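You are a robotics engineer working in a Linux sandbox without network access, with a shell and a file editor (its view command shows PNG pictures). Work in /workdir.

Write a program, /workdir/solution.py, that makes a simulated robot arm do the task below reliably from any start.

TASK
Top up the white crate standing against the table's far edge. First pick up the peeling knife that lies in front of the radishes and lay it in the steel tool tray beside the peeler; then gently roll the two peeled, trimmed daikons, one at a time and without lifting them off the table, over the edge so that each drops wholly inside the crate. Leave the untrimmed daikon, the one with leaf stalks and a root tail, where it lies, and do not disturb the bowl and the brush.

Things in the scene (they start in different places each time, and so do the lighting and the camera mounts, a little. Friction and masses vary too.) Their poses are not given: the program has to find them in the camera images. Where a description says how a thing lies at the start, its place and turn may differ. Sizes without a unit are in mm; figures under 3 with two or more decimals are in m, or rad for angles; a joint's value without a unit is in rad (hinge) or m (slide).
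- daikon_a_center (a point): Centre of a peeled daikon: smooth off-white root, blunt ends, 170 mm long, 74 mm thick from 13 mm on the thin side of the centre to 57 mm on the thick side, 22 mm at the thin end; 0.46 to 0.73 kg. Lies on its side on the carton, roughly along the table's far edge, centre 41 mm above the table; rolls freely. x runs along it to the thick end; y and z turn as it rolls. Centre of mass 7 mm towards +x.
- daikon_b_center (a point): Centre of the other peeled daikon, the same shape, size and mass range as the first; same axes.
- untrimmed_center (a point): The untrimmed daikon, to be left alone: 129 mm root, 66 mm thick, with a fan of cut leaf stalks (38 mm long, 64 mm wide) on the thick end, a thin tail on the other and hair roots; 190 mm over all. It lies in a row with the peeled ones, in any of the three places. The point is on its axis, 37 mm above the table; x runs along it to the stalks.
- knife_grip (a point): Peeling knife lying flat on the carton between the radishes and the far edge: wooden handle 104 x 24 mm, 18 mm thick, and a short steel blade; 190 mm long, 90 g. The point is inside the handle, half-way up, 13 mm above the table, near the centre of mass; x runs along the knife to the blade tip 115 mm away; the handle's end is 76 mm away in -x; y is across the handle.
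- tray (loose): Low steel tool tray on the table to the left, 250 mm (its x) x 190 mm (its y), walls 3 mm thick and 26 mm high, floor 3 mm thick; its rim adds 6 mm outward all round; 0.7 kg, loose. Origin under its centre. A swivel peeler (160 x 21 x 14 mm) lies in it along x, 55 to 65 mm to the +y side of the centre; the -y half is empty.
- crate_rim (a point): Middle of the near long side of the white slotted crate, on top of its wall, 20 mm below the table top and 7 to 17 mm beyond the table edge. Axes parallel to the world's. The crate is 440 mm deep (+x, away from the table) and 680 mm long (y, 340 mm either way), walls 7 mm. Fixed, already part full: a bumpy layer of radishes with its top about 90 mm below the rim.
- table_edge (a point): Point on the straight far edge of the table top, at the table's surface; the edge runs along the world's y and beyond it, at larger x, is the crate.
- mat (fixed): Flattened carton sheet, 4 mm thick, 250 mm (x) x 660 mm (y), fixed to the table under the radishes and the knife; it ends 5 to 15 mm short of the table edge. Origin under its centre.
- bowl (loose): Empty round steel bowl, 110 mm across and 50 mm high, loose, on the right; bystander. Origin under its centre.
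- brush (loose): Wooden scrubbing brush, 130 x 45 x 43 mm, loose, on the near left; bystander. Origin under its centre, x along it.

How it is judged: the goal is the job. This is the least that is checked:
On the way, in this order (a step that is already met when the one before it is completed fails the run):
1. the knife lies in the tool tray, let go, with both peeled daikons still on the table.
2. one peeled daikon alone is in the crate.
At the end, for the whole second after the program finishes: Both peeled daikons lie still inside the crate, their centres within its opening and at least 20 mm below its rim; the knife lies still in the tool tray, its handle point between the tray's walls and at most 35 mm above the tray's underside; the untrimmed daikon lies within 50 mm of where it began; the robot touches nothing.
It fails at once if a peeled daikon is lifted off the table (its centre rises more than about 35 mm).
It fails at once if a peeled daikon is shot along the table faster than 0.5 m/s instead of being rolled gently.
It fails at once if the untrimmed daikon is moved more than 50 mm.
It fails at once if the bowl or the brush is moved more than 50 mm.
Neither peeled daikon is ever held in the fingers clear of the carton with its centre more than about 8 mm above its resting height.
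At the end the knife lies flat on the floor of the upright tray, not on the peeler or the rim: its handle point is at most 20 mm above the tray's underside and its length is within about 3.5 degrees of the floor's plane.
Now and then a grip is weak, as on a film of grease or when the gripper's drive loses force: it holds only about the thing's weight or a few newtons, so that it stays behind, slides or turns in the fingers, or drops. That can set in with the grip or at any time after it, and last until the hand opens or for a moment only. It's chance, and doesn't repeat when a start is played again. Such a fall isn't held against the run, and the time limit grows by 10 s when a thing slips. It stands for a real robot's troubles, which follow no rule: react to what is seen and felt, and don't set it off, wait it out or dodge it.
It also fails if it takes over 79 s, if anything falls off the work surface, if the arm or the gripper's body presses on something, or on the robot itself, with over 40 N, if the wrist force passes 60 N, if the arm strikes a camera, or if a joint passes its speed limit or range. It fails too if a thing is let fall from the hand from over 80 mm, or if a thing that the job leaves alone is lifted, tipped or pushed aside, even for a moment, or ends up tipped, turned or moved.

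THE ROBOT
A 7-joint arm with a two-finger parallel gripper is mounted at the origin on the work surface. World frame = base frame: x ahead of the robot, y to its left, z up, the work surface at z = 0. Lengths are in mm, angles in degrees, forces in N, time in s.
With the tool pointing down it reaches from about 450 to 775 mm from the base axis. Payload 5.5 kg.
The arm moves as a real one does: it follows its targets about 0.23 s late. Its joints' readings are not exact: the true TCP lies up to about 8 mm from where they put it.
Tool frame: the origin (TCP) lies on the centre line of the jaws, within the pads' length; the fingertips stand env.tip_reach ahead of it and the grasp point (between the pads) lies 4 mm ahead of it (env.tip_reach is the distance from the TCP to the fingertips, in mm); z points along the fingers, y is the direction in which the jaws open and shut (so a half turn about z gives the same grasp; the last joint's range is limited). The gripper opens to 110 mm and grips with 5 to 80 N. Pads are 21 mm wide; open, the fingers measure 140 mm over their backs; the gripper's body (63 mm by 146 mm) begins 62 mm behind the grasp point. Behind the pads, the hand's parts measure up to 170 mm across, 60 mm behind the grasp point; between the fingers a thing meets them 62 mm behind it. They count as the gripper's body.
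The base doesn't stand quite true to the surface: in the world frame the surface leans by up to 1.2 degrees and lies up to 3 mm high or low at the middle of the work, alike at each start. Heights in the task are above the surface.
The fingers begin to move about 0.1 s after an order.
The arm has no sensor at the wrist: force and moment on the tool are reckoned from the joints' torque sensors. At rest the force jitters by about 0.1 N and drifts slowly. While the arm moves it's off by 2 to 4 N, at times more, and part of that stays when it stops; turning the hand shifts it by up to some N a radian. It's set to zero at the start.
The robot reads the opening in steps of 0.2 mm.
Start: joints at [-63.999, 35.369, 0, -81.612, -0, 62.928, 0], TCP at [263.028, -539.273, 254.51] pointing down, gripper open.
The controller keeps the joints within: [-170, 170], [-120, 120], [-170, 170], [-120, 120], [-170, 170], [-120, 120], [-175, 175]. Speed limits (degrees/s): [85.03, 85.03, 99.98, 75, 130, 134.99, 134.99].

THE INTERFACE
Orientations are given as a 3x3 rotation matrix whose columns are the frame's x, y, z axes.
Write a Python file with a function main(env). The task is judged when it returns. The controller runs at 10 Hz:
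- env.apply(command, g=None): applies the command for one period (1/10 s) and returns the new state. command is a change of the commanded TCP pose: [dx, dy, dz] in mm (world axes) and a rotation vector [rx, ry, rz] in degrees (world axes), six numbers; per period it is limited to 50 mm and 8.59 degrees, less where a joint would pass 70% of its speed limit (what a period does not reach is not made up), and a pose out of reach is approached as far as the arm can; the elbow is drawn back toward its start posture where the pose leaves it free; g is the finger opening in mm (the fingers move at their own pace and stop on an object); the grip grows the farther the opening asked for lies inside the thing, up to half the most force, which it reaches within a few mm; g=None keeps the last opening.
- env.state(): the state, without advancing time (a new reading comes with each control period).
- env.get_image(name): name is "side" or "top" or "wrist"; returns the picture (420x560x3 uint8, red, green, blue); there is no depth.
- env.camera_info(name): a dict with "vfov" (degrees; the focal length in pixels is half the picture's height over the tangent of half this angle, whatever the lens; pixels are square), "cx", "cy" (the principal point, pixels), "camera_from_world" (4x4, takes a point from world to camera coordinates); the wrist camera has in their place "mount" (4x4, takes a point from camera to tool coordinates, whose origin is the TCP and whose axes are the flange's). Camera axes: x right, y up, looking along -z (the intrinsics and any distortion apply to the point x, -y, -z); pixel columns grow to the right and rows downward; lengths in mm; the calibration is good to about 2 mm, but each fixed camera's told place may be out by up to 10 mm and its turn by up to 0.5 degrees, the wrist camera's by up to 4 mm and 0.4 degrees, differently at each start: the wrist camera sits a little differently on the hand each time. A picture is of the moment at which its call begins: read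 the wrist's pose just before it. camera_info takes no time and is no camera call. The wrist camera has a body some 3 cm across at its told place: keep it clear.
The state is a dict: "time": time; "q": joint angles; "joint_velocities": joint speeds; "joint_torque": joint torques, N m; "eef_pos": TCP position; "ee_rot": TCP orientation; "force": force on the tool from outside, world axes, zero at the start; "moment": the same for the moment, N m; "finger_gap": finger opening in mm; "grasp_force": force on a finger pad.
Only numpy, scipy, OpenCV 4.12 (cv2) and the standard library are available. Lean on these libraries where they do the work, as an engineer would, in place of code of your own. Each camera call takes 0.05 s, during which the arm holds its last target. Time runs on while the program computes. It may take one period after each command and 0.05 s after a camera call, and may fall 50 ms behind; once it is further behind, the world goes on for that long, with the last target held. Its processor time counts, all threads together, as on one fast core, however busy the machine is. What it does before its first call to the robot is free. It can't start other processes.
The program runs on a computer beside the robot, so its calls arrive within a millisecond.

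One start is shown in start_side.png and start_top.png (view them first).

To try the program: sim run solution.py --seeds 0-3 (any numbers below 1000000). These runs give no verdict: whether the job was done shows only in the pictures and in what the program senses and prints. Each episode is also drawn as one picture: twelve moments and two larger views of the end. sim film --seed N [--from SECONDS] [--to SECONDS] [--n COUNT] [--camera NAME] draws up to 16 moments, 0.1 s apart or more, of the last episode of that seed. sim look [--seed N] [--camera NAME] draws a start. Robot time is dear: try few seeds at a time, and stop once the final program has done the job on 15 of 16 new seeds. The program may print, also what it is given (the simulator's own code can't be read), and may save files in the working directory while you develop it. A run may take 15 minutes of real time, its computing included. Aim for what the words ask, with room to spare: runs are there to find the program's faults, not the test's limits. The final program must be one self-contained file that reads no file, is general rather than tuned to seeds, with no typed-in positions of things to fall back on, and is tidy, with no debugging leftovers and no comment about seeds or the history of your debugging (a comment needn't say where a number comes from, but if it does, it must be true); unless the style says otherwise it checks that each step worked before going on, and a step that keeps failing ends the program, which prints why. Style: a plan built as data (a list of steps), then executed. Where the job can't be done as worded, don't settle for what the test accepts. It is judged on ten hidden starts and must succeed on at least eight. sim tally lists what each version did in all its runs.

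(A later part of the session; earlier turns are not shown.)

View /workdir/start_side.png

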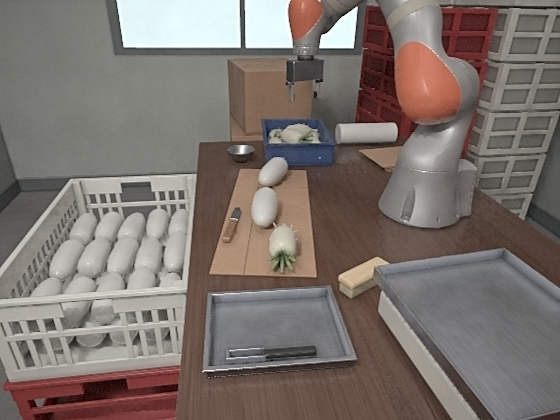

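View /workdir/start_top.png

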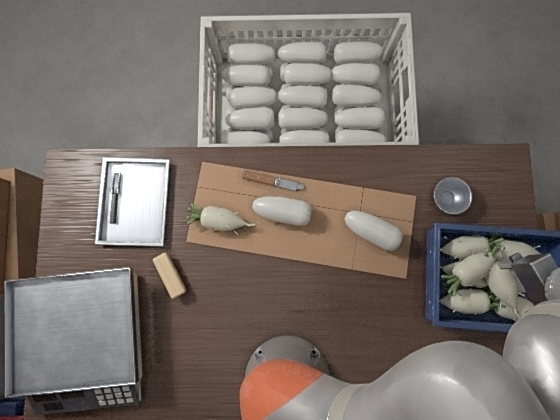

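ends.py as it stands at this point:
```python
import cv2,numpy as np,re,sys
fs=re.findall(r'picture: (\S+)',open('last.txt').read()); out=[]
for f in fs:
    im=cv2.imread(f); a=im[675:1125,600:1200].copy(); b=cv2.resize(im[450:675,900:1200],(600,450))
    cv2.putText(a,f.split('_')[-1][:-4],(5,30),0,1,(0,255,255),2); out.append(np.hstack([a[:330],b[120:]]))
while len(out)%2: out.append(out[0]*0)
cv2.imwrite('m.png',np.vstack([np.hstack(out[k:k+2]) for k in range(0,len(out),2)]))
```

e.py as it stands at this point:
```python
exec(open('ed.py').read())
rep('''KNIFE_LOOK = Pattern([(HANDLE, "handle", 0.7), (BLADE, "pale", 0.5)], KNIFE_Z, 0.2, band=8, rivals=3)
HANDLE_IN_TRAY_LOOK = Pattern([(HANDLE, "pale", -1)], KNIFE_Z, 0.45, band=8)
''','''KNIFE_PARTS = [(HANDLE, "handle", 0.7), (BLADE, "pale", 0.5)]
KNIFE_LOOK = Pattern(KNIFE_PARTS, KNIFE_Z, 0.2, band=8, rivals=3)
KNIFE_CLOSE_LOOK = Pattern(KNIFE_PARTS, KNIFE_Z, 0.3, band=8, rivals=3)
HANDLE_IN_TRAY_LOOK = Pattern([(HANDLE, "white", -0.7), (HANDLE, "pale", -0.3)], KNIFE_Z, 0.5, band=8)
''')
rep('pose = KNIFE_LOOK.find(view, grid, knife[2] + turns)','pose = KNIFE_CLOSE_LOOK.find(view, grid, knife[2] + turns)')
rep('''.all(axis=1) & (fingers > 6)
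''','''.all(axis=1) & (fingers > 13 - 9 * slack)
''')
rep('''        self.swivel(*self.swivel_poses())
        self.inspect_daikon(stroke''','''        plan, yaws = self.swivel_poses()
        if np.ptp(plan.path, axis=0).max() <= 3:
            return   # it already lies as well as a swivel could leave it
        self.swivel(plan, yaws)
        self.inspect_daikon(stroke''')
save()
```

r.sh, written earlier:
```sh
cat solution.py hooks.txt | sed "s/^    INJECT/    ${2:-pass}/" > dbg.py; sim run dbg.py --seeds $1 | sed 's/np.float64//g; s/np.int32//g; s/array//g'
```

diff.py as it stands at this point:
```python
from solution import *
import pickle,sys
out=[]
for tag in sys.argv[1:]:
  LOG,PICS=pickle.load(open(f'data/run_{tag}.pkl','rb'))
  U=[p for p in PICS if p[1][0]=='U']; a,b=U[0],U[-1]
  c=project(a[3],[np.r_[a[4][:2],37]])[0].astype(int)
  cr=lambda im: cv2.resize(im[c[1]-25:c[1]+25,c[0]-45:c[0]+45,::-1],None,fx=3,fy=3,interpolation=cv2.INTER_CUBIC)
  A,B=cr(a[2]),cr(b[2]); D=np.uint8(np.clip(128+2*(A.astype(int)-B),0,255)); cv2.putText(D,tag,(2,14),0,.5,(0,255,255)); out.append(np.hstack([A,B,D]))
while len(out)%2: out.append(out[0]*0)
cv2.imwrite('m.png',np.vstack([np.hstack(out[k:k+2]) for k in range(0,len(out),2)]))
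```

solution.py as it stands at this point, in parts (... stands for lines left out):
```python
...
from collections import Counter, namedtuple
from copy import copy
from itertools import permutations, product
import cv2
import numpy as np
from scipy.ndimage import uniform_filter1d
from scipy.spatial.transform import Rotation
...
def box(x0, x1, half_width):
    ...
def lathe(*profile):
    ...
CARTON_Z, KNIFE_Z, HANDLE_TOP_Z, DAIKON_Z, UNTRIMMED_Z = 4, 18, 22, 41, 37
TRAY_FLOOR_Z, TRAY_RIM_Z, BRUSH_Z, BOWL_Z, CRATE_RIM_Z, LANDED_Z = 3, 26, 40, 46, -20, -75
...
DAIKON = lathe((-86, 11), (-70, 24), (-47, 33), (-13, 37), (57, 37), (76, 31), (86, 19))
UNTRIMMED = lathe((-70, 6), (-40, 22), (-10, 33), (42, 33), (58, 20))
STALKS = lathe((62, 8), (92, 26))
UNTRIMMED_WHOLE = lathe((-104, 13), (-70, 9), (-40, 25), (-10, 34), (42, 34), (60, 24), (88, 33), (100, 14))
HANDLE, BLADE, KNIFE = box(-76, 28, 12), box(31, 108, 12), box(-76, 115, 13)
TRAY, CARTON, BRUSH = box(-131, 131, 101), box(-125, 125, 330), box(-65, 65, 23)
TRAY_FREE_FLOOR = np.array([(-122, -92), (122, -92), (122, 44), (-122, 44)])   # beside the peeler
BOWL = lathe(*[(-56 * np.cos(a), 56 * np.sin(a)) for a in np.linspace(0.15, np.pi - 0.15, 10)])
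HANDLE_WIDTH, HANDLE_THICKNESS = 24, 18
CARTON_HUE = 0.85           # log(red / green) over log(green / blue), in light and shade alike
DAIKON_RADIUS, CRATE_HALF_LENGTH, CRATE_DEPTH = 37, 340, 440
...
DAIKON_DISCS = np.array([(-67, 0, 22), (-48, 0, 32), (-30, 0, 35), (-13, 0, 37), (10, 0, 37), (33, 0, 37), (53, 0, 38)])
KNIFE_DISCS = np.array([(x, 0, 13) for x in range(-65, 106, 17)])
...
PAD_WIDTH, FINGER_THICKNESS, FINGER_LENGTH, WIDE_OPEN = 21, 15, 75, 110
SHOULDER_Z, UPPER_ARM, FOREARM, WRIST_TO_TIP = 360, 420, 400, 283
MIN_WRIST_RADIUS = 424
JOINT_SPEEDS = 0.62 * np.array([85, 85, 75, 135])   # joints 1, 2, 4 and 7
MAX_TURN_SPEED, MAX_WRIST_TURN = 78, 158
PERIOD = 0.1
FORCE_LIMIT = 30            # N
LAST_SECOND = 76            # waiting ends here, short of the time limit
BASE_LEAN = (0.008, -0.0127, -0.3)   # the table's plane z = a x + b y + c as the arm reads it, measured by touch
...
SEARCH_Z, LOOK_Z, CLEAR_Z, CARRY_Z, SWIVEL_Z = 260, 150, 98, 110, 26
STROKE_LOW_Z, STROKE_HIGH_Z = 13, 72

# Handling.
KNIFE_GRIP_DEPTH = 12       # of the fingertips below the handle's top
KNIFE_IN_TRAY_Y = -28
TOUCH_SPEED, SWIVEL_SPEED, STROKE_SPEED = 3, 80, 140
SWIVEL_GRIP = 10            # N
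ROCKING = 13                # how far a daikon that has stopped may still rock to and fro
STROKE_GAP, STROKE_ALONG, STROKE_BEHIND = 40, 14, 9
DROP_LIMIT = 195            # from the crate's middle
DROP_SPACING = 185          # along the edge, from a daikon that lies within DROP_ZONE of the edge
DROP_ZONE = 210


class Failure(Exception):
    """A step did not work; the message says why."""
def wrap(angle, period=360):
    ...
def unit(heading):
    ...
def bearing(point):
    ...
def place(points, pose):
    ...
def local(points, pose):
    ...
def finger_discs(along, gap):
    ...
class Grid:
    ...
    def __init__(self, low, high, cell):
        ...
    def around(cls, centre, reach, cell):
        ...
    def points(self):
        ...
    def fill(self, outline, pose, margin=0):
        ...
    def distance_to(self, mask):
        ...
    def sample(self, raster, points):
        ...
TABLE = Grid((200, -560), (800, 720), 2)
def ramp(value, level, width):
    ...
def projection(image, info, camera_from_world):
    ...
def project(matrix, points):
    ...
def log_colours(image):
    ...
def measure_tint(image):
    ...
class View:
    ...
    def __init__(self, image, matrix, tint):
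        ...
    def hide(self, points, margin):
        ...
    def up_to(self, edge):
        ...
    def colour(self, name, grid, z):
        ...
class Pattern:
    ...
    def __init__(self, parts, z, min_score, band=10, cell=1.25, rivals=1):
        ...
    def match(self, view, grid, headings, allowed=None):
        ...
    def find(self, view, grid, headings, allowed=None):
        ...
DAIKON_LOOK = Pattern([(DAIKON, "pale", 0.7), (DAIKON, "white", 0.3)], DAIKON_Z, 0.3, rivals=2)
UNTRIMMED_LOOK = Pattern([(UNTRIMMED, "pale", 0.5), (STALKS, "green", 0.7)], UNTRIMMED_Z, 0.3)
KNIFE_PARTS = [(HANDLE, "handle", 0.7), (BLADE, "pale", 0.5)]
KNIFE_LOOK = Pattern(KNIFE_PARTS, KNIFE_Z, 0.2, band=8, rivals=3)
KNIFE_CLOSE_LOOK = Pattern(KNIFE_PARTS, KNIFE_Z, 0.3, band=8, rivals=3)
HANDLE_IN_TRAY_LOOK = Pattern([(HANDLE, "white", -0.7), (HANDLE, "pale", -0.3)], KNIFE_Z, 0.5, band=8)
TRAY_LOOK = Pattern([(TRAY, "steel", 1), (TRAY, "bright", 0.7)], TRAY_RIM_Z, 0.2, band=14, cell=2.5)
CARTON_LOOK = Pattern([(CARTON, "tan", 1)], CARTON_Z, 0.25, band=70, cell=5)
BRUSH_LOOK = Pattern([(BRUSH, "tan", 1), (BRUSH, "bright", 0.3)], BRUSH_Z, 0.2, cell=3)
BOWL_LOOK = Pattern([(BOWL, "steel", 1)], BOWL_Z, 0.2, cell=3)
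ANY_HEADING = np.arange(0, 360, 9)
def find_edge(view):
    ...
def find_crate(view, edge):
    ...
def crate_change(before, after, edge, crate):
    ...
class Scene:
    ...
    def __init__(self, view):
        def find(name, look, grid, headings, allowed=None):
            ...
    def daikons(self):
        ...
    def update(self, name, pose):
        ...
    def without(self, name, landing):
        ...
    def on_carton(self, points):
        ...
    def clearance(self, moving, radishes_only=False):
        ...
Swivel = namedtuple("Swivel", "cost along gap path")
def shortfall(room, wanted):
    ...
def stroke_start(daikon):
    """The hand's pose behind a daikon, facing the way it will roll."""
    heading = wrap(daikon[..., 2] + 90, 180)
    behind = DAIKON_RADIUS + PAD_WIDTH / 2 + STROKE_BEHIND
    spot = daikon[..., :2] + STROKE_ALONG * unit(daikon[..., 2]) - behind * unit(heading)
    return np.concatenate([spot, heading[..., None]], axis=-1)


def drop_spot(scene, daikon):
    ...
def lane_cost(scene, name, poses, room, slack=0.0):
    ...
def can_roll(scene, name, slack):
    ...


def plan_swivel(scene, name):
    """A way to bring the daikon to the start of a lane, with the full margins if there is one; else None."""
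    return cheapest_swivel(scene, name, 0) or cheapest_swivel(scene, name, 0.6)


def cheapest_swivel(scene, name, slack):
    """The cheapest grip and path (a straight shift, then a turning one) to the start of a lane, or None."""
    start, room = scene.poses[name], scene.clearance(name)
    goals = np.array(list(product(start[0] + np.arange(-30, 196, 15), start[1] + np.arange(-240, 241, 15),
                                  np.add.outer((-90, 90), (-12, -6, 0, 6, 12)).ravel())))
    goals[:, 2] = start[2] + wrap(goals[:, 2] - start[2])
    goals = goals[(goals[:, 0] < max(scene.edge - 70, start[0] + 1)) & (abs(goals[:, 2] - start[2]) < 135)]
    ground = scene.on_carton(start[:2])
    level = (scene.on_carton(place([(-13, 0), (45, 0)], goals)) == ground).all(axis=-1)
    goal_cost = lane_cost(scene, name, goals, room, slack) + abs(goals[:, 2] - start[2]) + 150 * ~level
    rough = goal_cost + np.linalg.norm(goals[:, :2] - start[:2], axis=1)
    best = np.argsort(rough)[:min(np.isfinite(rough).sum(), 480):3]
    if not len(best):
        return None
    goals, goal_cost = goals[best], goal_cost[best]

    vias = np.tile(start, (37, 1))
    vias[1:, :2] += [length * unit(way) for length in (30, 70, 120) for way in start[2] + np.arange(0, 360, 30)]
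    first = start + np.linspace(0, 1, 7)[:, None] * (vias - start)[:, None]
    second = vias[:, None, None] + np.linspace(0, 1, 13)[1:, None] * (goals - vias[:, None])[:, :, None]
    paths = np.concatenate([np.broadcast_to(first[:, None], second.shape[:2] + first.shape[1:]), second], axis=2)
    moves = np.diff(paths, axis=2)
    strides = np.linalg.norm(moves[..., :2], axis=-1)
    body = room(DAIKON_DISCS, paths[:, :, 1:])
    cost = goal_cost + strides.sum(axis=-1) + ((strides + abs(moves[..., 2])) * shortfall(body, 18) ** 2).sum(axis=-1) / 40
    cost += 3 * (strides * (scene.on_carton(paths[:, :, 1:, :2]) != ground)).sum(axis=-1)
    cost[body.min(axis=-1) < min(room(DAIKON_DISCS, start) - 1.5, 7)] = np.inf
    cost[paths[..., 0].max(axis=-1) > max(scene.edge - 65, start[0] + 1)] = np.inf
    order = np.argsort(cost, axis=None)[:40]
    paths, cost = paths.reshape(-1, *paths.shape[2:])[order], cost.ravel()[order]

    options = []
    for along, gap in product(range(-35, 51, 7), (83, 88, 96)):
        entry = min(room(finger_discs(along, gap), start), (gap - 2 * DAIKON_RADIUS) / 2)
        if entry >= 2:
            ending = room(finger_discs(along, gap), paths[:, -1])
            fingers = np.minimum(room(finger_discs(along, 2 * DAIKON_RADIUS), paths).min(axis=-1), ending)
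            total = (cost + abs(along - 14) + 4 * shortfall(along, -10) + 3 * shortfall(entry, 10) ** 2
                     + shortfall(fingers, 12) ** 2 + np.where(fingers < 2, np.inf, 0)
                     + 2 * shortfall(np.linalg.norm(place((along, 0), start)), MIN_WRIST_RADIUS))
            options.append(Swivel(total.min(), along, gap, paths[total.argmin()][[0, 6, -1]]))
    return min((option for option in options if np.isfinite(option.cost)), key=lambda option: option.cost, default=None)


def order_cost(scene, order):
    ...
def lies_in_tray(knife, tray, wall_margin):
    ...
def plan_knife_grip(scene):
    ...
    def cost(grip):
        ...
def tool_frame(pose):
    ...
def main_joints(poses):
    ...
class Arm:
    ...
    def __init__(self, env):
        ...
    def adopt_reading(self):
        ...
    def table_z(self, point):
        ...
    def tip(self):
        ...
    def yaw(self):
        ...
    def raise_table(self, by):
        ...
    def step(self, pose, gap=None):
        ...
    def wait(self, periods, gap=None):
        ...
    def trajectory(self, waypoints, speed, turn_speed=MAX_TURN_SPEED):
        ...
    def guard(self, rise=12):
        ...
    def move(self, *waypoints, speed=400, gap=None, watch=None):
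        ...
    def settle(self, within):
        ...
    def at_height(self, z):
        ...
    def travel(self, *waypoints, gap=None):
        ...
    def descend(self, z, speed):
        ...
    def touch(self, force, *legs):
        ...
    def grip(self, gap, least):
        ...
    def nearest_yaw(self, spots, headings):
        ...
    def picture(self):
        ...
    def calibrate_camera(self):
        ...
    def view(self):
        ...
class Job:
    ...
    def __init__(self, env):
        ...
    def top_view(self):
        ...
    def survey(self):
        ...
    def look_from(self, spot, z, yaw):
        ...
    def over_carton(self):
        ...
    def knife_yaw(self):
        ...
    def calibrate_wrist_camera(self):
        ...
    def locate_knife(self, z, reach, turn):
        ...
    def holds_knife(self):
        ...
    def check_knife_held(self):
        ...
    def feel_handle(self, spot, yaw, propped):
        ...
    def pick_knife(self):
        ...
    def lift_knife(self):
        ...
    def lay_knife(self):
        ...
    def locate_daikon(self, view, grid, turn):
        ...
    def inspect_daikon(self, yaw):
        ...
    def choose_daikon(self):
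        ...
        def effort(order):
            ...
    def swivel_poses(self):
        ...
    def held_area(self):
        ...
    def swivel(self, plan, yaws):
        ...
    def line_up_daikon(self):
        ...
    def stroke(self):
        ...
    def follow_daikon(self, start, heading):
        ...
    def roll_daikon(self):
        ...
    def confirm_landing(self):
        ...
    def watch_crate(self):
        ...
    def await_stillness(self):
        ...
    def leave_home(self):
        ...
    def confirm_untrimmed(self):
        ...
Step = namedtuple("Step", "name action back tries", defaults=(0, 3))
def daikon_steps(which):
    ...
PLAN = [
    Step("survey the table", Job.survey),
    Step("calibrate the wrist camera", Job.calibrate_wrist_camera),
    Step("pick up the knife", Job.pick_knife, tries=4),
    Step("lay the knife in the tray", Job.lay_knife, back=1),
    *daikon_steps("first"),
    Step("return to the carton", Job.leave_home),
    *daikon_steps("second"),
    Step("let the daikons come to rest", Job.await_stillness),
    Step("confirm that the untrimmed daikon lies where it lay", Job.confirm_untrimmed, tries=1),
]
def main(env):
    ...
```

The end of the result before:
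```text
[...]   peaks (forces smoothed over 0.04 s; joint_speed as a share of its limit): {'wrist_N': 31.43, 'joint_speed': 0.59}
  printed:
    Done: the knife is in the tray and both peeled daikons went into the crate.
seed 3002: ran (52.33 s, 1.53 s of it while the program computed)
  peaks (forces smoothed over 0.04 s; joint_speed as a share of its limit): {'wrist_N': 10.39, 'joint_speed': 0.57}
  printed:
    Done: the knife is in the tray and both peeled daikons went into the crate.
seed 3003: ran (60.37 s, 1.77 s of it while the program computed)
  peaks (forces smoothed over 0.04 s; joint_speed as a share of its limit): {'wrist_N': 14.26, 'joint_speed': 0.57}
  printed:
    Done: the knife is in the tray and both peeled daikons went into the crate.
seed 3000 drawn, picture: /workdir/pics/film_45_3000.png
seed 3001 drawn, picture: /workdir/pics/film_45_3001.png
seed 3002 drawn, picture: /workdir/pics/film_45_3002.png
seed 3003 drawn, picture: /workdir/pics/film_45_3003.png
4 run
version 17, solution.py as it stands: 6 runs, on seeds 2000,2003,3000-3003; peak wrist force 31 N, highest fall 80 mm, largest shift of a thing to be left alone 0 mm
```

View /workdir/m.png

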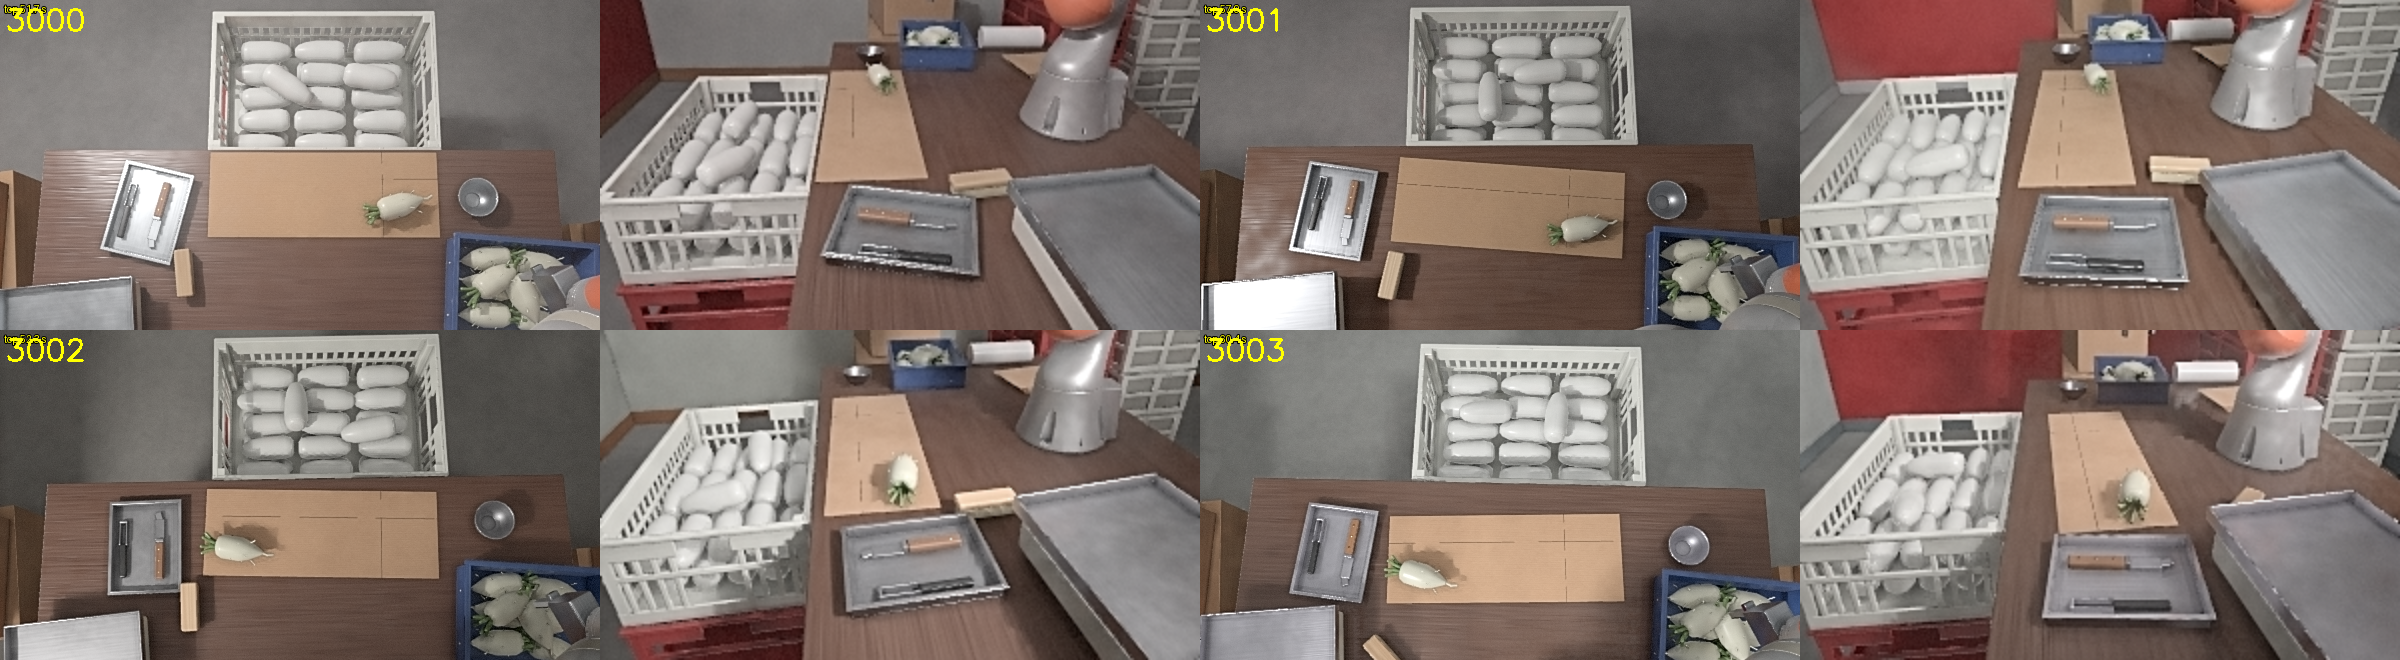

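```bash
cd /workdir; bash r.sh 3001 > o.txt; cat o.txt; python3 - <<'E'
import pickle,re,numpy as np
np.set_printoptions(precision=1,suppress=True,linewidth=200)
tag=re.search(r'tag (\d+)',open('o.txt').read())[1]
L,P=pickle.load(open(f'data/run_{tag}.pkl','rb'))
F=np.array([np.linalg.norm(l[4]) for l in L]); i=F.argmax()
for l in L[i-8:i+6]: print(round(l[0],1),*l[1:7])
E
```

```text
seed 3001: ran (60.28 s, 2.58 s of it while the program computed)
  peaks (forces smoothed over 0.04 s; joint_speed as a share of its limit): {'wrist_N': 12.85, 'joint_speed': 0.59}
  printed:
    tag 43125
      untrimmed [ 434.5 -233.1   98. ]
    0.0-0.7 survey the table 
    0.7-3.7 calibrate the wrist camera 
      3.7-3.9 locate_knife (([559. , -67.4,  59. ]), 0.81)
      5.4-7.7 touch 21.4
      8.2-9.6 touch None
    3.7-11.8 pick up the knife edge 691 crate -68 shift [9.2 2.5]
      14.4-18.9 touch 10.5
      19.4-20.5 locate_knife (([507.1, 432.5, 170. ]), 0.88)
    11.8-20.5 lay the knife in the tray 
    20.5-20.8 choose the first daikon 
      22.4-22.4 locate_daikon (([ 527.7,   57.4, -144. ]), 0.83, 'drop', -125)
      22.6-27.4 swivel (28, 96, [[528.0, 57.0, -144.0], [528.0, 57.0, -144.0], [528.0, -33.0, -102.0]], 'Fz', (-1.0), (6.0), 'area', (5816), (5849))
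      29.3-29.4 locate_daikon (([ 525.2,  -31.4, -103. ]), 0.81, 'drop', -7)
    20.8-29.4 line up the first daikon 
      29.4-31.8 stroke ('Fmax', (5.9))
      32.8-32.9 locate_daikon (([ 620.4,  -52.9, -103. ]), 0.81, 'drop', -6)
      33.2-33.3 locate_daikon (([655.4, -65.4, -99. ]), 0.71, 'drop', -7)
      33.6-33.7 locate_daikon (False, 0.18, 'drop', -7)
      34.2-34.3 locate_daikon (False, 0.17, 'drop', -7)
    29.4-34.3 roll the first daikon over the edge 
      landing 12312 [ 250.7 -119.9]
    34.3-36.5 see the first daikon in the crate 
    36.5-37.4 return to the carton 
    37.4-37.4 choose the second daikon 
      39.4-39.5 locate_daikon (([468.7, 199.1, -95. ]), 0.86, 'drop', 240)
      39.6-43.6 swivel (14, 96, [[469.0, 199.0, -95.0], [469.0, 199.0, -95.0], [454.0, 154.0, -102.0]], 'Fz', (-1.0), (3.0), 'area', (4189), (4207))
      45.5-45.6 locate_daikon (([ 451.2,  154.1, -102. ]), 0.82, 'drop', 162)
    37.4-45.6 line up the second daikon 
      45.6-48.0 stroke ('Fmax', (5.9))
      49.0-49.1 locate_daikon (([ 541.7,  134.1, -102. ]), 0.82, 'drop', 161)
      49.4-49.5 locate_daikon (([ 533. ,  136.6, -103. ]), 0.81, 'drop', 159)
      49.5-51.9 stroke ('Fmax', (5.7))
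      52.9-53.0 locate_daikon (([ 633.2,  113.9, -102. ]), 0.81, 'drop', 160)
      53.3-53.3 locate_daikon (([675.7, 101.4, -98. ]), 0.55, 'drop', 159)
      53.7-53.8 locate_daikon (False, 0.18, 'drop', 159)
      54.2-54.3 locate_daikon (False, 0.17, 'drop', 159)
    45.6-54.3 roll the second daikon over the edge 
      landing 10071 [206.2  88.4]
    54.3-56.8 see the second daikon in the crate 
    56.8-58.9 let the daikons come to rest 
      untrimmed [ 434.5 -233.1   97. ]
    58.9-58.9 confirm that the untrimmed daikon lies where it lay 
    Done: the knife is in the tray and both peeled daikons went into the crate.
seed 3001 drawn, picture: /workdir/pics/film_46_3001.png
1 run
18.1 touch [509.6 431.3  12.2  -9. ] [509.6 431.3  13. ] [3.  1.4 0.1] 24.009000000000004 14.371340721845627
18.2 touch [509.6 431.3  11.8  -9. ] [509.6 431.3  12.6] [ 3.3  1.  -0.2] 24.009000000000004 14.37087133526802
18.3 touch [509.6 431.3  11.4  -9. ] [509.6 431.3  12.2] [ 3.   0.9 -0.3] 24.009000000000004 14.37156468629837
18.4 touch [509.6 431.3  11.   -9. ] [509.6 431.3  11.8] [ 3.  1. -0.] 24.009000000000004 14.371176213026047
18.5 touch [509.6 431.3  10.6  -9. ] [509.6 431.3  11.4] [ 3.   1.1 -0. ] 24.009000000000004 14.371098428964615
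18.6 touch [509.6 431.3  10.2  -9. ] [509.6 431.3  11. ] [2.7 1.1 0.1] 24.009000000000004 14.373879879713058
18.7 touch [509.6 431.3   9.8  -9. ] [509.6 431.3  10.7] [1.7 1.3 3.2] 24.009000000000004 14.238313436508179
18.8 touch [509.6 431.3   9.4  -9. ] [509.7 431.4  10.5] [-0.3 -0.1 12.7] 24.009000000000004 14.100427329540253
18.9 touch [509.6 431.3  13.5  -9. ] [509.7 431.4  10.4] [-0.5  0.2 14.1] 23.858 13.616064190864563
19.0  [509.6 431.3  11.   -9. ] [509.6 431.3  11. ] [ 2.4  1.2 -0.2] 23.858 13.701450526714325
19.1  [509.6 431.3  11.   -9. ] [509.6 431.3  11.5] [ 2.7  1.3 -0.2] 23.858 13.699244409799576
19.2  [509.6 431.3  11.   -9. ] [509.6 431.3  11.3] [2.8 1.4 0.4] 40.166 0.0
19.3  [509.6 431.3  11.   -9. ] [509.6 431.3  11.1] [2.8 1.7 0.2] 43.48800000000001 0.0
19.4  [509.6 431.3  11.   -9. ] [509.6 431.3  11.1] [2.6 1.7 0.4] 43.941 0.0
```

```bash
cd /workdir; sim run solution.py --seeds 3004-3009 | tee last.txt; python3 ends.py; sim tally | tail -2
```

View /workdir/m.png

```text
seed 3004: ran (34.44 s, 0.74 s of it while the program computed)
  peaks (forces smoothed over 0.04 s; joint_speed as a share of its limit): {'wrist_N': 9.71, 'joint_speed': 0.58}
  printed:
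    Could not line up the second daikon: there is no room to turn the daikon.
    Could not line up the second daikon: there is no room to turn the daikon.
    Could not line up the second daikon: there is no room to turn the daikon.
    Could not line up the second daikon: there is no room to turn the daikon.
    Giving up on that step; stopping.
seed 3005: ran (67.92 s, 1.57 s of it while the program computed)
  peaks (forces smoothed over 0.04 s; joint_speed as a share of its limit): {'wrist_N': 12.88, 'joint_speed': 0.59}
  printed:
    Could not pick up the knife: the knife is not in the fingers.
    Done: the knife is in the tray and both peeled daikons went into the crate.
seed 3006: ran (52.03 s, 0.92 s of it while the program computed)
  peaks (forces smoothed over 0.04 s; joint_speed as a share of its limit): {'wrist_N': 13.11, 'joint_speed': 0.61}
  printed:
    Done: the knife is in the tray and both peeled daikons went into the crate.
seed 3007: ran (61.86 s, 1.41 s of it while the program computed)
  peaks (forces smoothed over 0.04 s; joint_speed as a share of its limit): {'wrist_N': 16.7, 'joint_speed': 0.58}
  printed:
    Done: the knife is in the tray and both peeled daikons went into the crate.
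seed 3008: ran (60.58 s, 2.28 s of it while the program computed)
  peaks (forces smoothed over 0.04 s; joint_speed as a share of its limit): {'wrist_N': 11.6, 'joint_speed': 0.6}
  printed:
    Done: the knife is in the tray and both peeled daikons went into the crate.
seed 3009: ran (56.98 s, 1.07 s of it while the program computed)
  peaks (forces smoothed over 0.04 s; joint_speed as a share of its limit): {'wrist_N': 9.8, 'joint_speed': 0.59}
  printed:
    Done: the knife is in the tray and both peeled daikons went into the crate.
seed 3004 drawn, picture: /workdir/pics/film_52_3004.png
seed 3005 drawn, picture: /workdir/pics/film_52_3005.png
seed 3006 drawn, picture: /workdir/pics/film_52_3006.png
seed 3007 drawn, picture: /workdir/pics/film_52_3007.png
seed 3008 drawn, picture: /workdir/pics/film_52_3008.png
seed 3009 drawn, picture: /workdir/pics/film_52_3009.png
6 run
version 17, solution.py as it stands: 12 runs, on seeds 2000,2003,3000-3009; peak wrist force 31 N, highest fall 81 mm, largest shift of a thing to be left alone 0 mm
version 18, dbg.py: 1 runs, on seeds 3001; peak wrist force 13 N, highest fall 72 mm, largest shift of a thing to be left alone 0 mm
```

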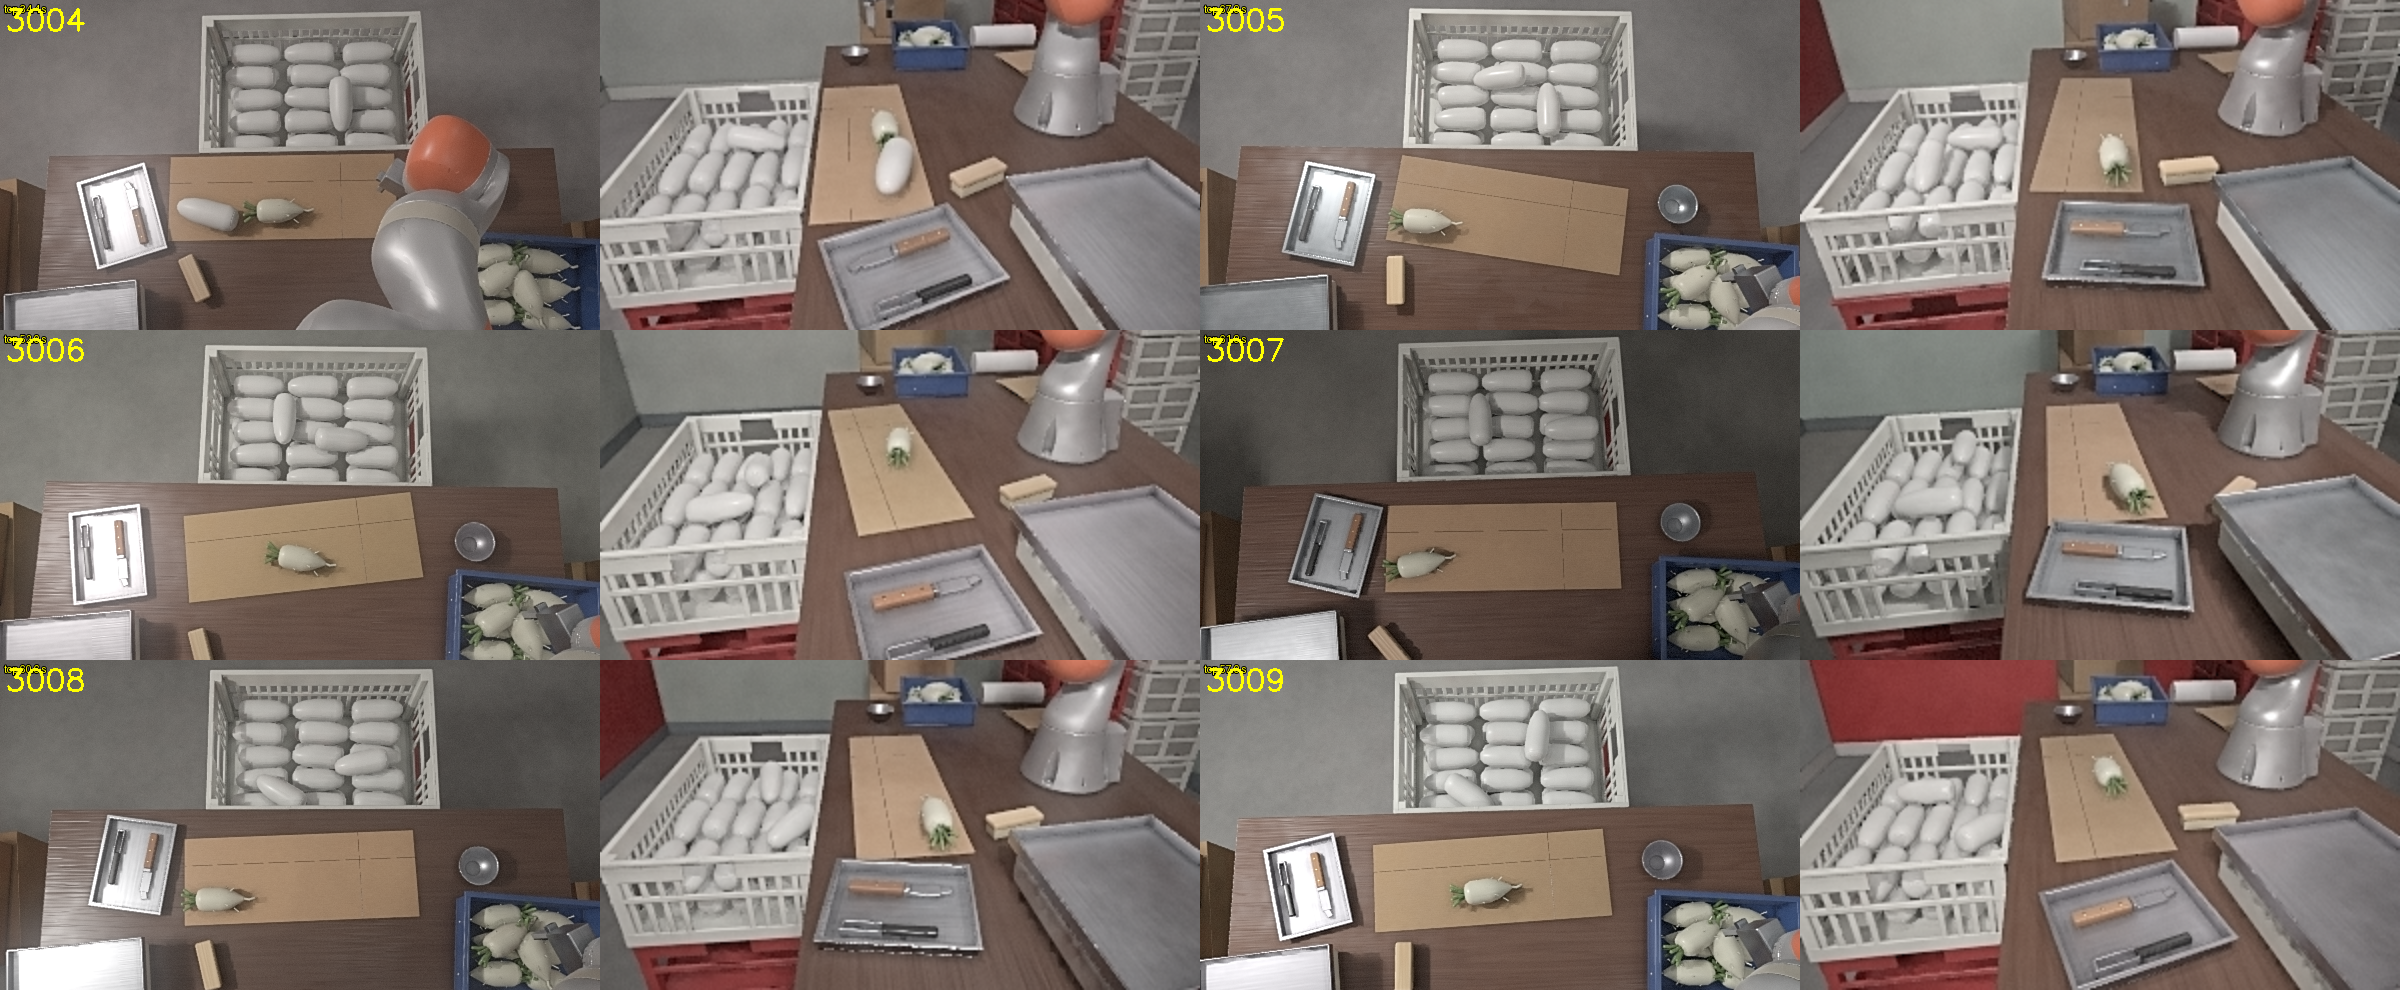

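```bash
cd /workdir; sim look --seed 3004 --camera top; ls -t pics | head -3; ls -lt data/run_*; python3 - <<'E'
import pickle,glob,numpy as np
np.set_printoptions(precision=1,suppress=True,linewidth=200)
for f in sorted(glob.glob('data/run_*.pkl')):
    L,P=pickle.load(open(f,'rb'))
    for a,b in zip(L,L[1:]):
        if 20<a[5]<26 and a[6]>8 and b[6]<3: print(f,round(b[0],1),b[1],b[3],b[5])
E
```

View /workdir/pics/film_52_3007.png

```text
picture: /workdir/pics/look_83.png
look_83.png
film_52_3009.png
film_52_3008.png
-rw-r--r-- 1 agent agent 17805543 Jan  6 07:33 data/run_43125.pkl
-rw-r--r-- 1 agent agent 11462269 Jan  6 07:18 data/run_60716.pkl
-rw-r--r-- 1 agent agent  7897739 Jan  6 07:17 data/run_58497.pkl
-rw-r--r-- 1 agent agent 15713024 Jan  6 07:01 data/run_60165.pkl
-rw-r--r-- 1 agent agent 14274932 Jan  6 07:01 data/run_60058.pkl
-rw-r--r-- 1 agent agent 13561238 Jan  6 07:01 data/run_65449.pkl
-rw-r--r-- 1 agent agent 15685490 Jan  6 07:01 data/run_69685.pkl
-rw-r--r-- 1 agent agent 14259539 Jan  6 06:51 data/run_73553.pkl
-rw-r--r-- 1 agent agent 14979626 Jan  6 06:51 data/run_49490.pkl
-rw-r--r-- 1 agent agent 15018444 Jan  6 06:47 data/run_46786.pkl
-rw-r--r-- 1 agent agent 15675875 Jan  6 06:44 data/run_45826.pkl
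-rw-r--r-- 1 agent agent 17825080 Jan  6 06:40 data/run_71005.pkl
-rw-r--r-- 1 agent agent 14993926 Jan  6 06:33 data/run_76565.pkl
data/run_43125.pkl 19.2  [509.6 431.3  11.3] 40.166
data/run_45826.pkl 12.4  [535.6 320.8 110. ] 26.576000000000004
data/run_46786.pkl 12.2  [538.6 296.2 110. ] 26.576000000000004
data/run_49490.pkl 17.8  [508.4 464.9  11.6] 40.166
data/run_58497.pkl 18.6  [454.8 448.7  11.3] 40.166
data/run_60058.pkl 19.6  [543.5 450.7  11. ] 40.166
data/run_60165.pkl 27.9  [496.5 497.2  11.7] 40.166
data/run_60716.pkl 18.5  [513.  495.5  11.7] 40.166
data/run_65449.pkl 19.0  [554.  462.7  11.2] 40.166
data/run_69685.pkl 18.4  [506.9 430.6  11.2] 40.166
data/run_71005.pkl 18.6  [582.5  20.6 104.3] 26.576000000000004
data/run_71005.pkl 34.0  [502.8 406.   11.1] 40.166
data/run_73553.pkl 17.5  [510.7 430.5  15.1] 40.166
data/run_76565.pkl 19.8  [482.8 460.6  11.2] 40.166
```

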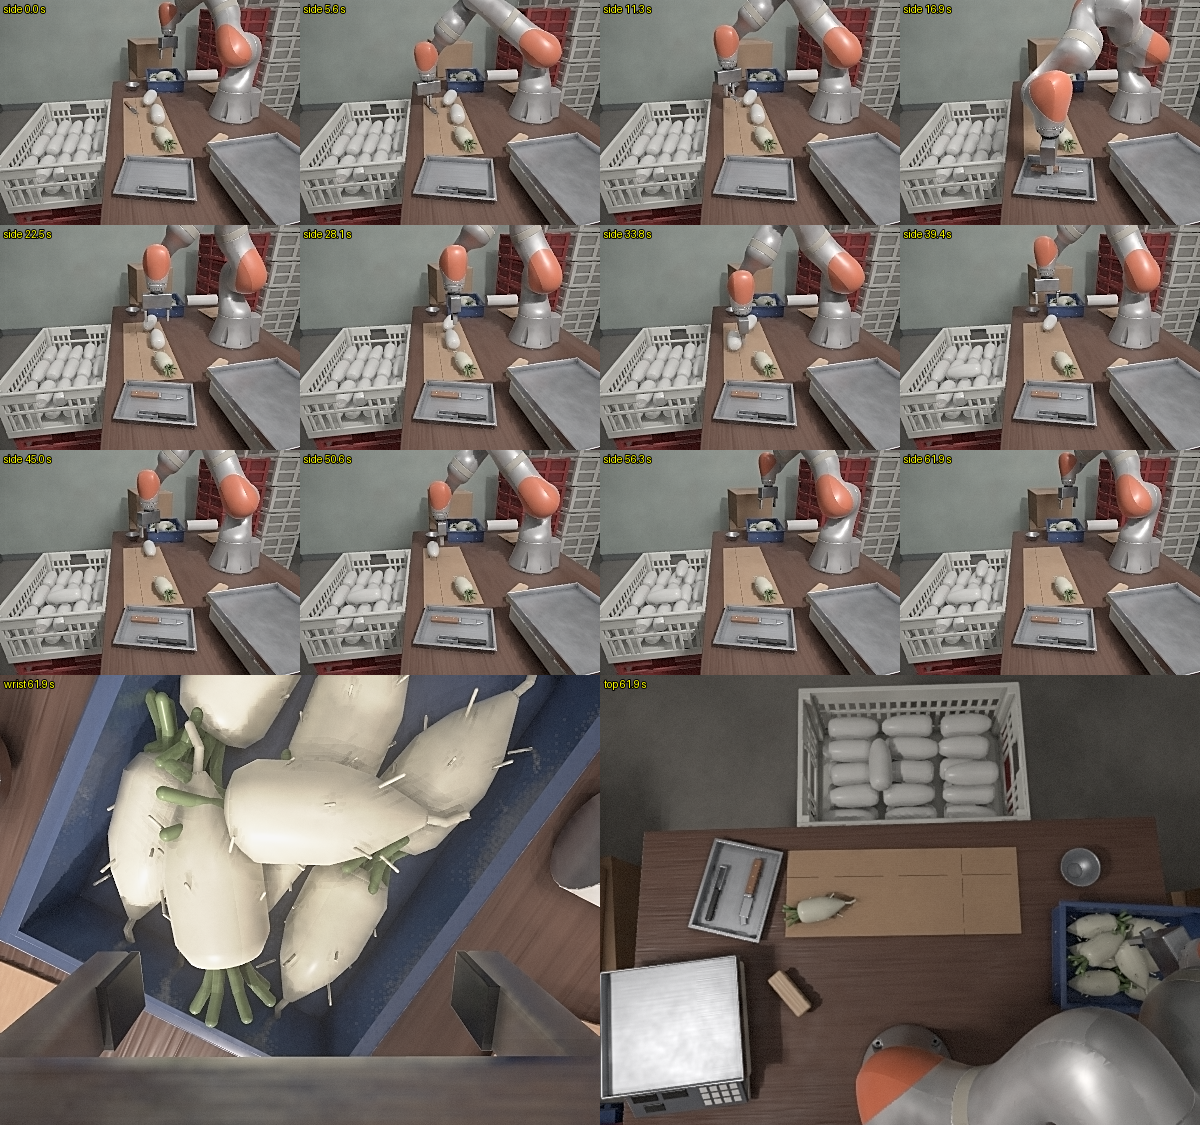

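```bash
cd /workdir; python3 - <<'E'
import cv2
im=cv2.imread('pics/look_83.png'); print(im.shape, cv2.imread('looks/top_1.png').shape); cv2.imwrite('looks/top_3004.png',im)
E
python3 t2.py 3004 3005; python3 -c "
import cv2; im=cv2.imread('m0.png'); cv2.imwrite('m.png',cv2.resize(im[:,:im.shape[1]//3],None,fx=2.5,fy=2.5))"
```

View /workdir/m.png

```text
(420, 560, 3) (420, 560, 3)
3004 1.68s edge 690.0 crate -5.0 knife 0 46 [0. 0.] | c296 s14 g96 d[ 70. 121.] r14 0.07s drop 192 | direct drop -84 [0.5, 0.8, 0.85, 0.75, 0.57, 0.4, 0.51, 0.6]
```

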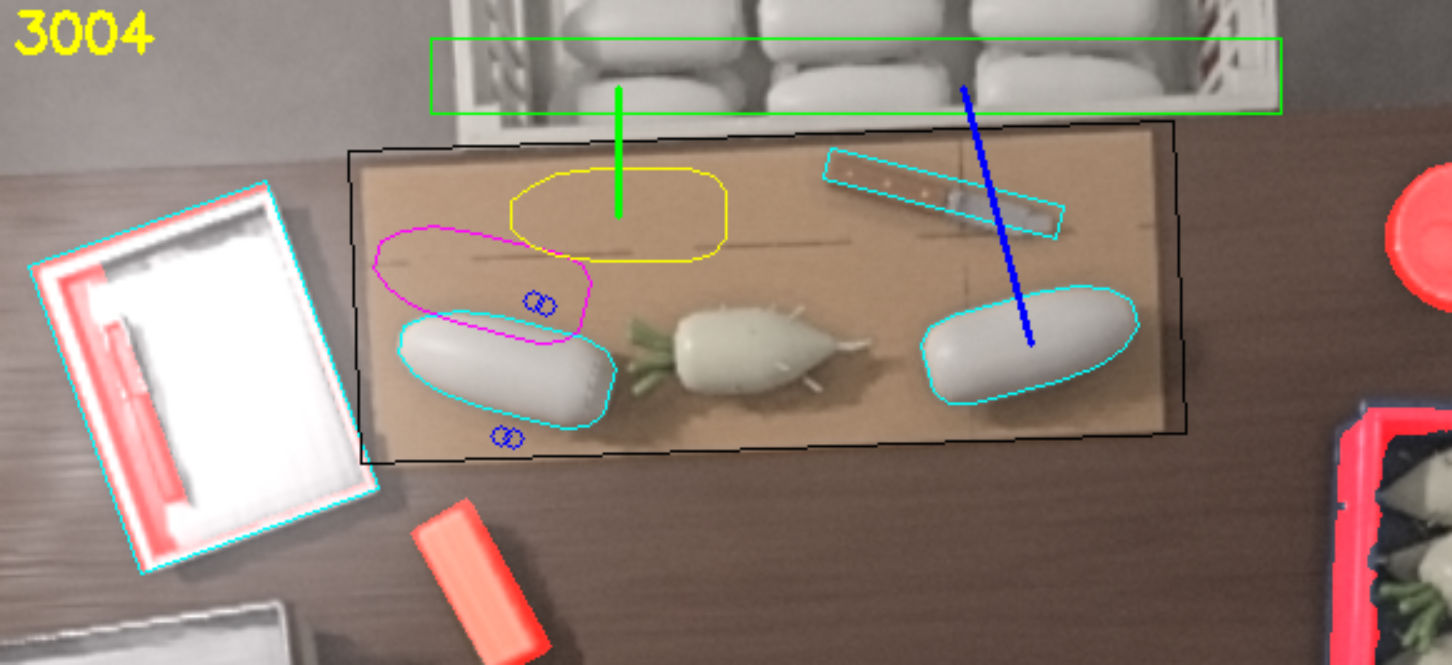

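```bash
cd /workdir; cat > grab.py <<'E'
import pickle
def main(env):
    pickle.dump((env.camera_info('top'),env.get_image('top')),open('data/top_3004.pkl','wb'))
E
sim run grab.py --seeds 3004 | head -2; cat > g.py <<'E'
from solution import *
import pickle
np.set_printoptions(precision=1,suppress=True,linewidth=200)
info,im=pickle.load(open('data/top_3004.pkl','rb'))
sc=Scene(View(im,projection(im,info,info['camera_from_world']),measure_tint(im)))
print(sc.edge,sc.crate,sc.poses)
n=max(sc.daikons(),key=lambda n:sc.poses[n][1]); o=[m for m in sc.daikons() if m!=n][0]
s2=sc.without(o,(300,0)); room=s2.clearance(n); print(room(DAIKON_DISCS,s2.poses[n]))
for sl in (0,.6,.8,1): print(sl,cheapest_swivel(s2,n,sl))
start=s2.poses[n]
goals = np.array(list(product(start[0] + np.arange(-30, 196, 5), start[1] + np.arange(-240, 241, 15),np.add.outer((-90, 90), (-12, -6, 0, 6, 12)).ravel())))
for sl in (0,.6):
    c=lane_cost(s2,n,goals,room,sl); g=goals[np.isfinite(c)]; print(sl,len(g),np.unique(g[:,0]))
E
python3 g.py
```

```text
seed 3004: ran (1.35 s)
  peaks (forces smoothed over 0.04 s; joint_speed as a share of its limit): {'wrist_N': 0.05, 'joint_speed': 0.0}
692.0 -37.0 {'untrimmed': array([512.5,  66.8,  90. ]), 'daikon a': array([ 507.5, -158.8,  102. ]), 'daikon b': array([ 507.5,  264.8, -107. ]), 'knife': array([ 636. ,  -74.8, -107. ]), 'tray': array([507.5, 510. ,  17. ])}
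11.181396484375
0 None
0.6 None
0.8 None
1 Swivel(cost=np.float64(376.76811862859427), along=-7, gap=96, path=array([[ 507.5,  264.8, -107. ],
       [ 624.4,  291.7, -107. ],
       [ 612.5,  174.8,  -84. ]]))
0 1383 [622.5 627.5 632.5 637.5 642.5 647.5 652.5 657.5 662.5 667.5 672.5 677.5 682.5 687.5 692.5 697.5 702.5]
0.6 1712 [592.5 597.5 602.5 607.5 612.5 617.5 622.5 627.5 632.5 637.5 642.5 647.5 652.5 657.5 662.5 667.5 672.5 677.5 682.5 687.5 692.5 697.5 702.5]
```

```bash
cd /workdir; cp solution.py v17.py; nproc; cat > mk.py <<'E'
from solution import *
import pickle,glob
info=pickle.load(open('data/probe.pkl','rb'))[0]['top']
S=[]
L=[(f,info,cv2.imread(f)[...,::-1].copy()) for f in sorted(glob.glob('looks/top_*.png'))]+[('real3004',*pickle.load(open('data/top_3004.pkl','rb')))]
for f,i,im in L: S.append((f,Scene(View(im,projection(im,i,i['camera_from_world']),measure_tint(im)))))
pickle.dump([(f,s.__dict__) for f,s in S],open('data/scenes.pkl','wb'))
E
python3 mk.py
cat > pl.py <<'E'
import sys,pickle,time,importlib,numpy as np
from copy import deepcopy
m=importlib.import_module(sys.argv[1]); rng=np.random.default_rng(0); bad=n=0; T=[];C=[]
for f,d in pickle.load(open('data/scenes.pkl','rb')):
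    for k in range(3):
        s=m.Scene.__new__(m.Scene); s.__dict__=deepcopy(d)
        de,dc=rng.uniform(-25,0),rng.uniform(-50,50)
        if f!='real3004' or k: s.edge+=de; s.crate+=dc
        for name in s.daikons():   # each as the last one left, the other one's landing far away
            o=[x for x in s.daikons() if x!=name][0]; s2=s.without(o,(300,0)); n+=1
            if m.can_roll(s2,name,.2): continue
            t=time.process_time(); w=m.plan_swivel(s2,name); T.append(time.process_time()-t)
            if w is None: bad+=1; print(f,k,name,s.edge.round(),s.crate.round(),s.poses[name].round(),s.poses['untrimmed'].round())
            elif f=='real3004': print(w)
print(bad,n,np.percentile(T,[50,90,100]))
E
python3 pl.py v17
```

```text
4
real3004 0 daikon b 692.0 -37.0 [ 508.  265. -107.] [512.  67.  90.]
real3004 1 daikon b 684.0 -50.0 [ 508.  265. -107.] [512.  67.  90.]
real3004 2 daikon b 681.0 -31.0 [ 508.  265. -107.] [512.  67.  90.]
3 456 [0.27620668 0.31329114 0.56376465]
```

```bash
cd /workdir; cat > e.py <<'E'
exec(open('ed.py').read())
rep('''    return cheapest_swivel(scene, name, 0) or cheapest_swivel(scene, name, 0.6)
''','''    return (cheapest_swivel(scene, name, 0, (30, 70, 120))
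            or cheapest_swivel(scene, name, 0.6, (20, 45, 70, 95, 120, 145)))
''')
rep('def cheapest_swivel(scene, name, slack):','def cheapest_swivel(scene, name, slack, detours):')
rep('''    start, room = scene.poses[name], scene.clearance(name)
    goals = np.array''','''    start, room = scene.poses[name], scene.clearance(name)
    farthest = max(scene.edge - 70 + 25 * slack, start[0] + 1)
    goals = np.array''')
rep('(goals[:, 0] < max(scene.edge - 70, start[0] + 1))','(goals[:, 0] < farthest)')
rep('''    vias = np.tile(start, (37, 1))
    vias[1:, :2] += [length * unit(way) for length in (30, 70, 120) for way in start[2] + np.arange(0, 360, 30)]
''','''    vias = np.tile(start, (1 + 12 * len(detours), 1))
    vias[1:, :2] += [length * unit(way) for length in detours for way in start[2] + np.arange(0, 360, 30)]
''')
rep('paths[..., 0].max(axis=-1) > max(scene.edge - 65, start[0] + 1)]','paths[..., 0].max(axis=-1) > farthest + 5]')
save()
E
python3 e.py; python3 pl.py solution; sed -i 's/rng.uniform(-25,0),rng.uniform(-50,50)/rng.uniform(-45,-20),rng.uniform(-70,70)/' pl.py;  python3 pl.py solution | grep -v '^ \|Swivel'
```

```text
Swivel(cost=np.float64(284.6723387696098), along=14, gap=96, path=array([[ 507.5       ,  264.75      , -107.        ],
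       [ 575.70590453,  280.4965738 , -107.        ],
       [ 627.5       ,  174.75      ,  -90.        ]]))
Swivel(cost=np.float64(301.7536739296139), along=14, gap=96, path=array([[ 507.5       ,  264.75      , -107.        ],
       [ 600.06515615,  286.12035016, -107.        ],
       [ 627.5       ,  114.75      ,  -90.        ]]))
real3004 2 daikon b 681.0 -31.0 [ 508.  265. -107.] [512.  67.  90.]
1 456 [0.25622432 0.30198426 0.56201826]
real3004 1 daikon b 664.0 -55.0 [ 508.  265. -107.] [512.  67.  90.]
real3004 2 daikon b 661.0 -28.0 [ 508.  265. -107.] [512.  67.  90.]
2 456 [0.2203532  0.28579415 1.60501451]
```

```bash
cd /workdir; cat > e.py <<'E'
exec(open('ed.py').read())
rep('''    rough = goal_cost + np.linalg.norm(goals[:, :2] - start[:2], axis=1)
''','''    goal_cost += 3 * shortfall(room(finger_discs(DAIKON_MIDDLE, SWIVEL_GAPS[0]), goals), 8) ** 2
    rough = goal_cost + np.linalg.norm(goals[:, :2] - start[:2], axis=1)
''')
rep('product(range(-35, 51, 7), (83, 88, 96))','product(range(-35, 51, 7), SWIVEL_GAPS)')
rep('abs(along - 14)','abs(along - DAIKON_MIDDLE)')
rep('''SWIVEL_GRIP = 10            # N
''','''SWIVEL_GRIP = 10            # N
SWIVEL_GAPS = (83, 88, 96)  # openings to go in with
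DAIKON_MIDDLE = 14          # the place along a daikon, on its thick part, where the fingers take or stroke it
''')
rep('STROKE_GAP, STROKE_ALONG, STROKE_BEHIND = 40, 14, 9','STROKE_GAP, STROKE_BEHIND = 40, 9')
rep('+ STROKE_ALONG * unit','+ DAIKON_MIDDLE * unit')
save()
E
python3 e.py; python3 pl.py solution | grep -v '^ \|Swivel';  sed -i 's/rng.uniform(-45,-20),rng.uniform(-70,70)/rng.uniform(-25,0),rng.uniform(-50,50)/' pl.py; python3 pl.py solution; python3 g.py 2>&1 | head -2
```

```text
real3004 1 daikon b 664.0 -55.0 [ 508.  265. -107.] [512.  67.  90.]
real3004 2 daikon b 661.0 -28.0 [ 508.  265. -107.] [512.  67.  90.]
2 456 [0.22095797 0.31246032 0.55115687]
Swivel(cost=np.float64(284.6723387696098), along=14, gap=96, path=array([[ 507.5       ,  264.75      , -107.        ],
       [ 575.70590453,  280.4965738 , -107.        ],
       [ 627.5       ,  174.75      ,  -90.        ]]))
Swivel(cost=np.float64(301.7536739296139), along=14, gap=96, path=array([[ 507.5       ,  264.75      , -107.        ],
       [ 600.06515615,  286.12035016, -107.        ],
       [ 627.5       ,  114.75      ,  -90.        ]]))
real3004 2 daikon b 681.0 -31.0 [ 508.  265. -107.] [512.  67.  90.]
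1 456 [0.27599556 0.33650933 0.64922173]
692.0 -37.0 {'untrimmed': array([512.5,  66.8,  90. ]), 'daikon a': array([ 507.5, -158.8,  102. ]), 'daikon b': array([ 507.5,  264.8, -107. ]), 'knife': array([ 636. ,  -74.8, -107. ]), 'tray': array([507.5, 510. ,  17. ])}
11.181396484375
```

```bash
cd /workdir; sed -i 's/scene.edge - 70 + 25 \* slack/scene.edge - 70 + 33 * slack/' solution.py; python3 pl.py solution | tail -1; sim run solution.py --seeds 3004 | tee last.txt; sim film --seed 3004 --from 33 --to 52 --n 16 --camera top
```

```text
0 456 [0.30308912 0.3526763  0.72779278]
seed 3004: ran (59.08 s, 0.72 s of it while the program computed)
  peaks (forces smoothed over 0.04 s; joint_speed as a share of its limit): {'wrist_N': 13.03, 'joint_speed': 0.56}
  printed:
    Could not pick up the knife: the knife is not in the fingers.
    Done: the knife is in the tray and both peeled daikons went into the crate.
seed 3004 drawn, picture: /workdir/pics/film_54_3004.png
1 run
picture: /workdir/pics/part_4_3004.png
```

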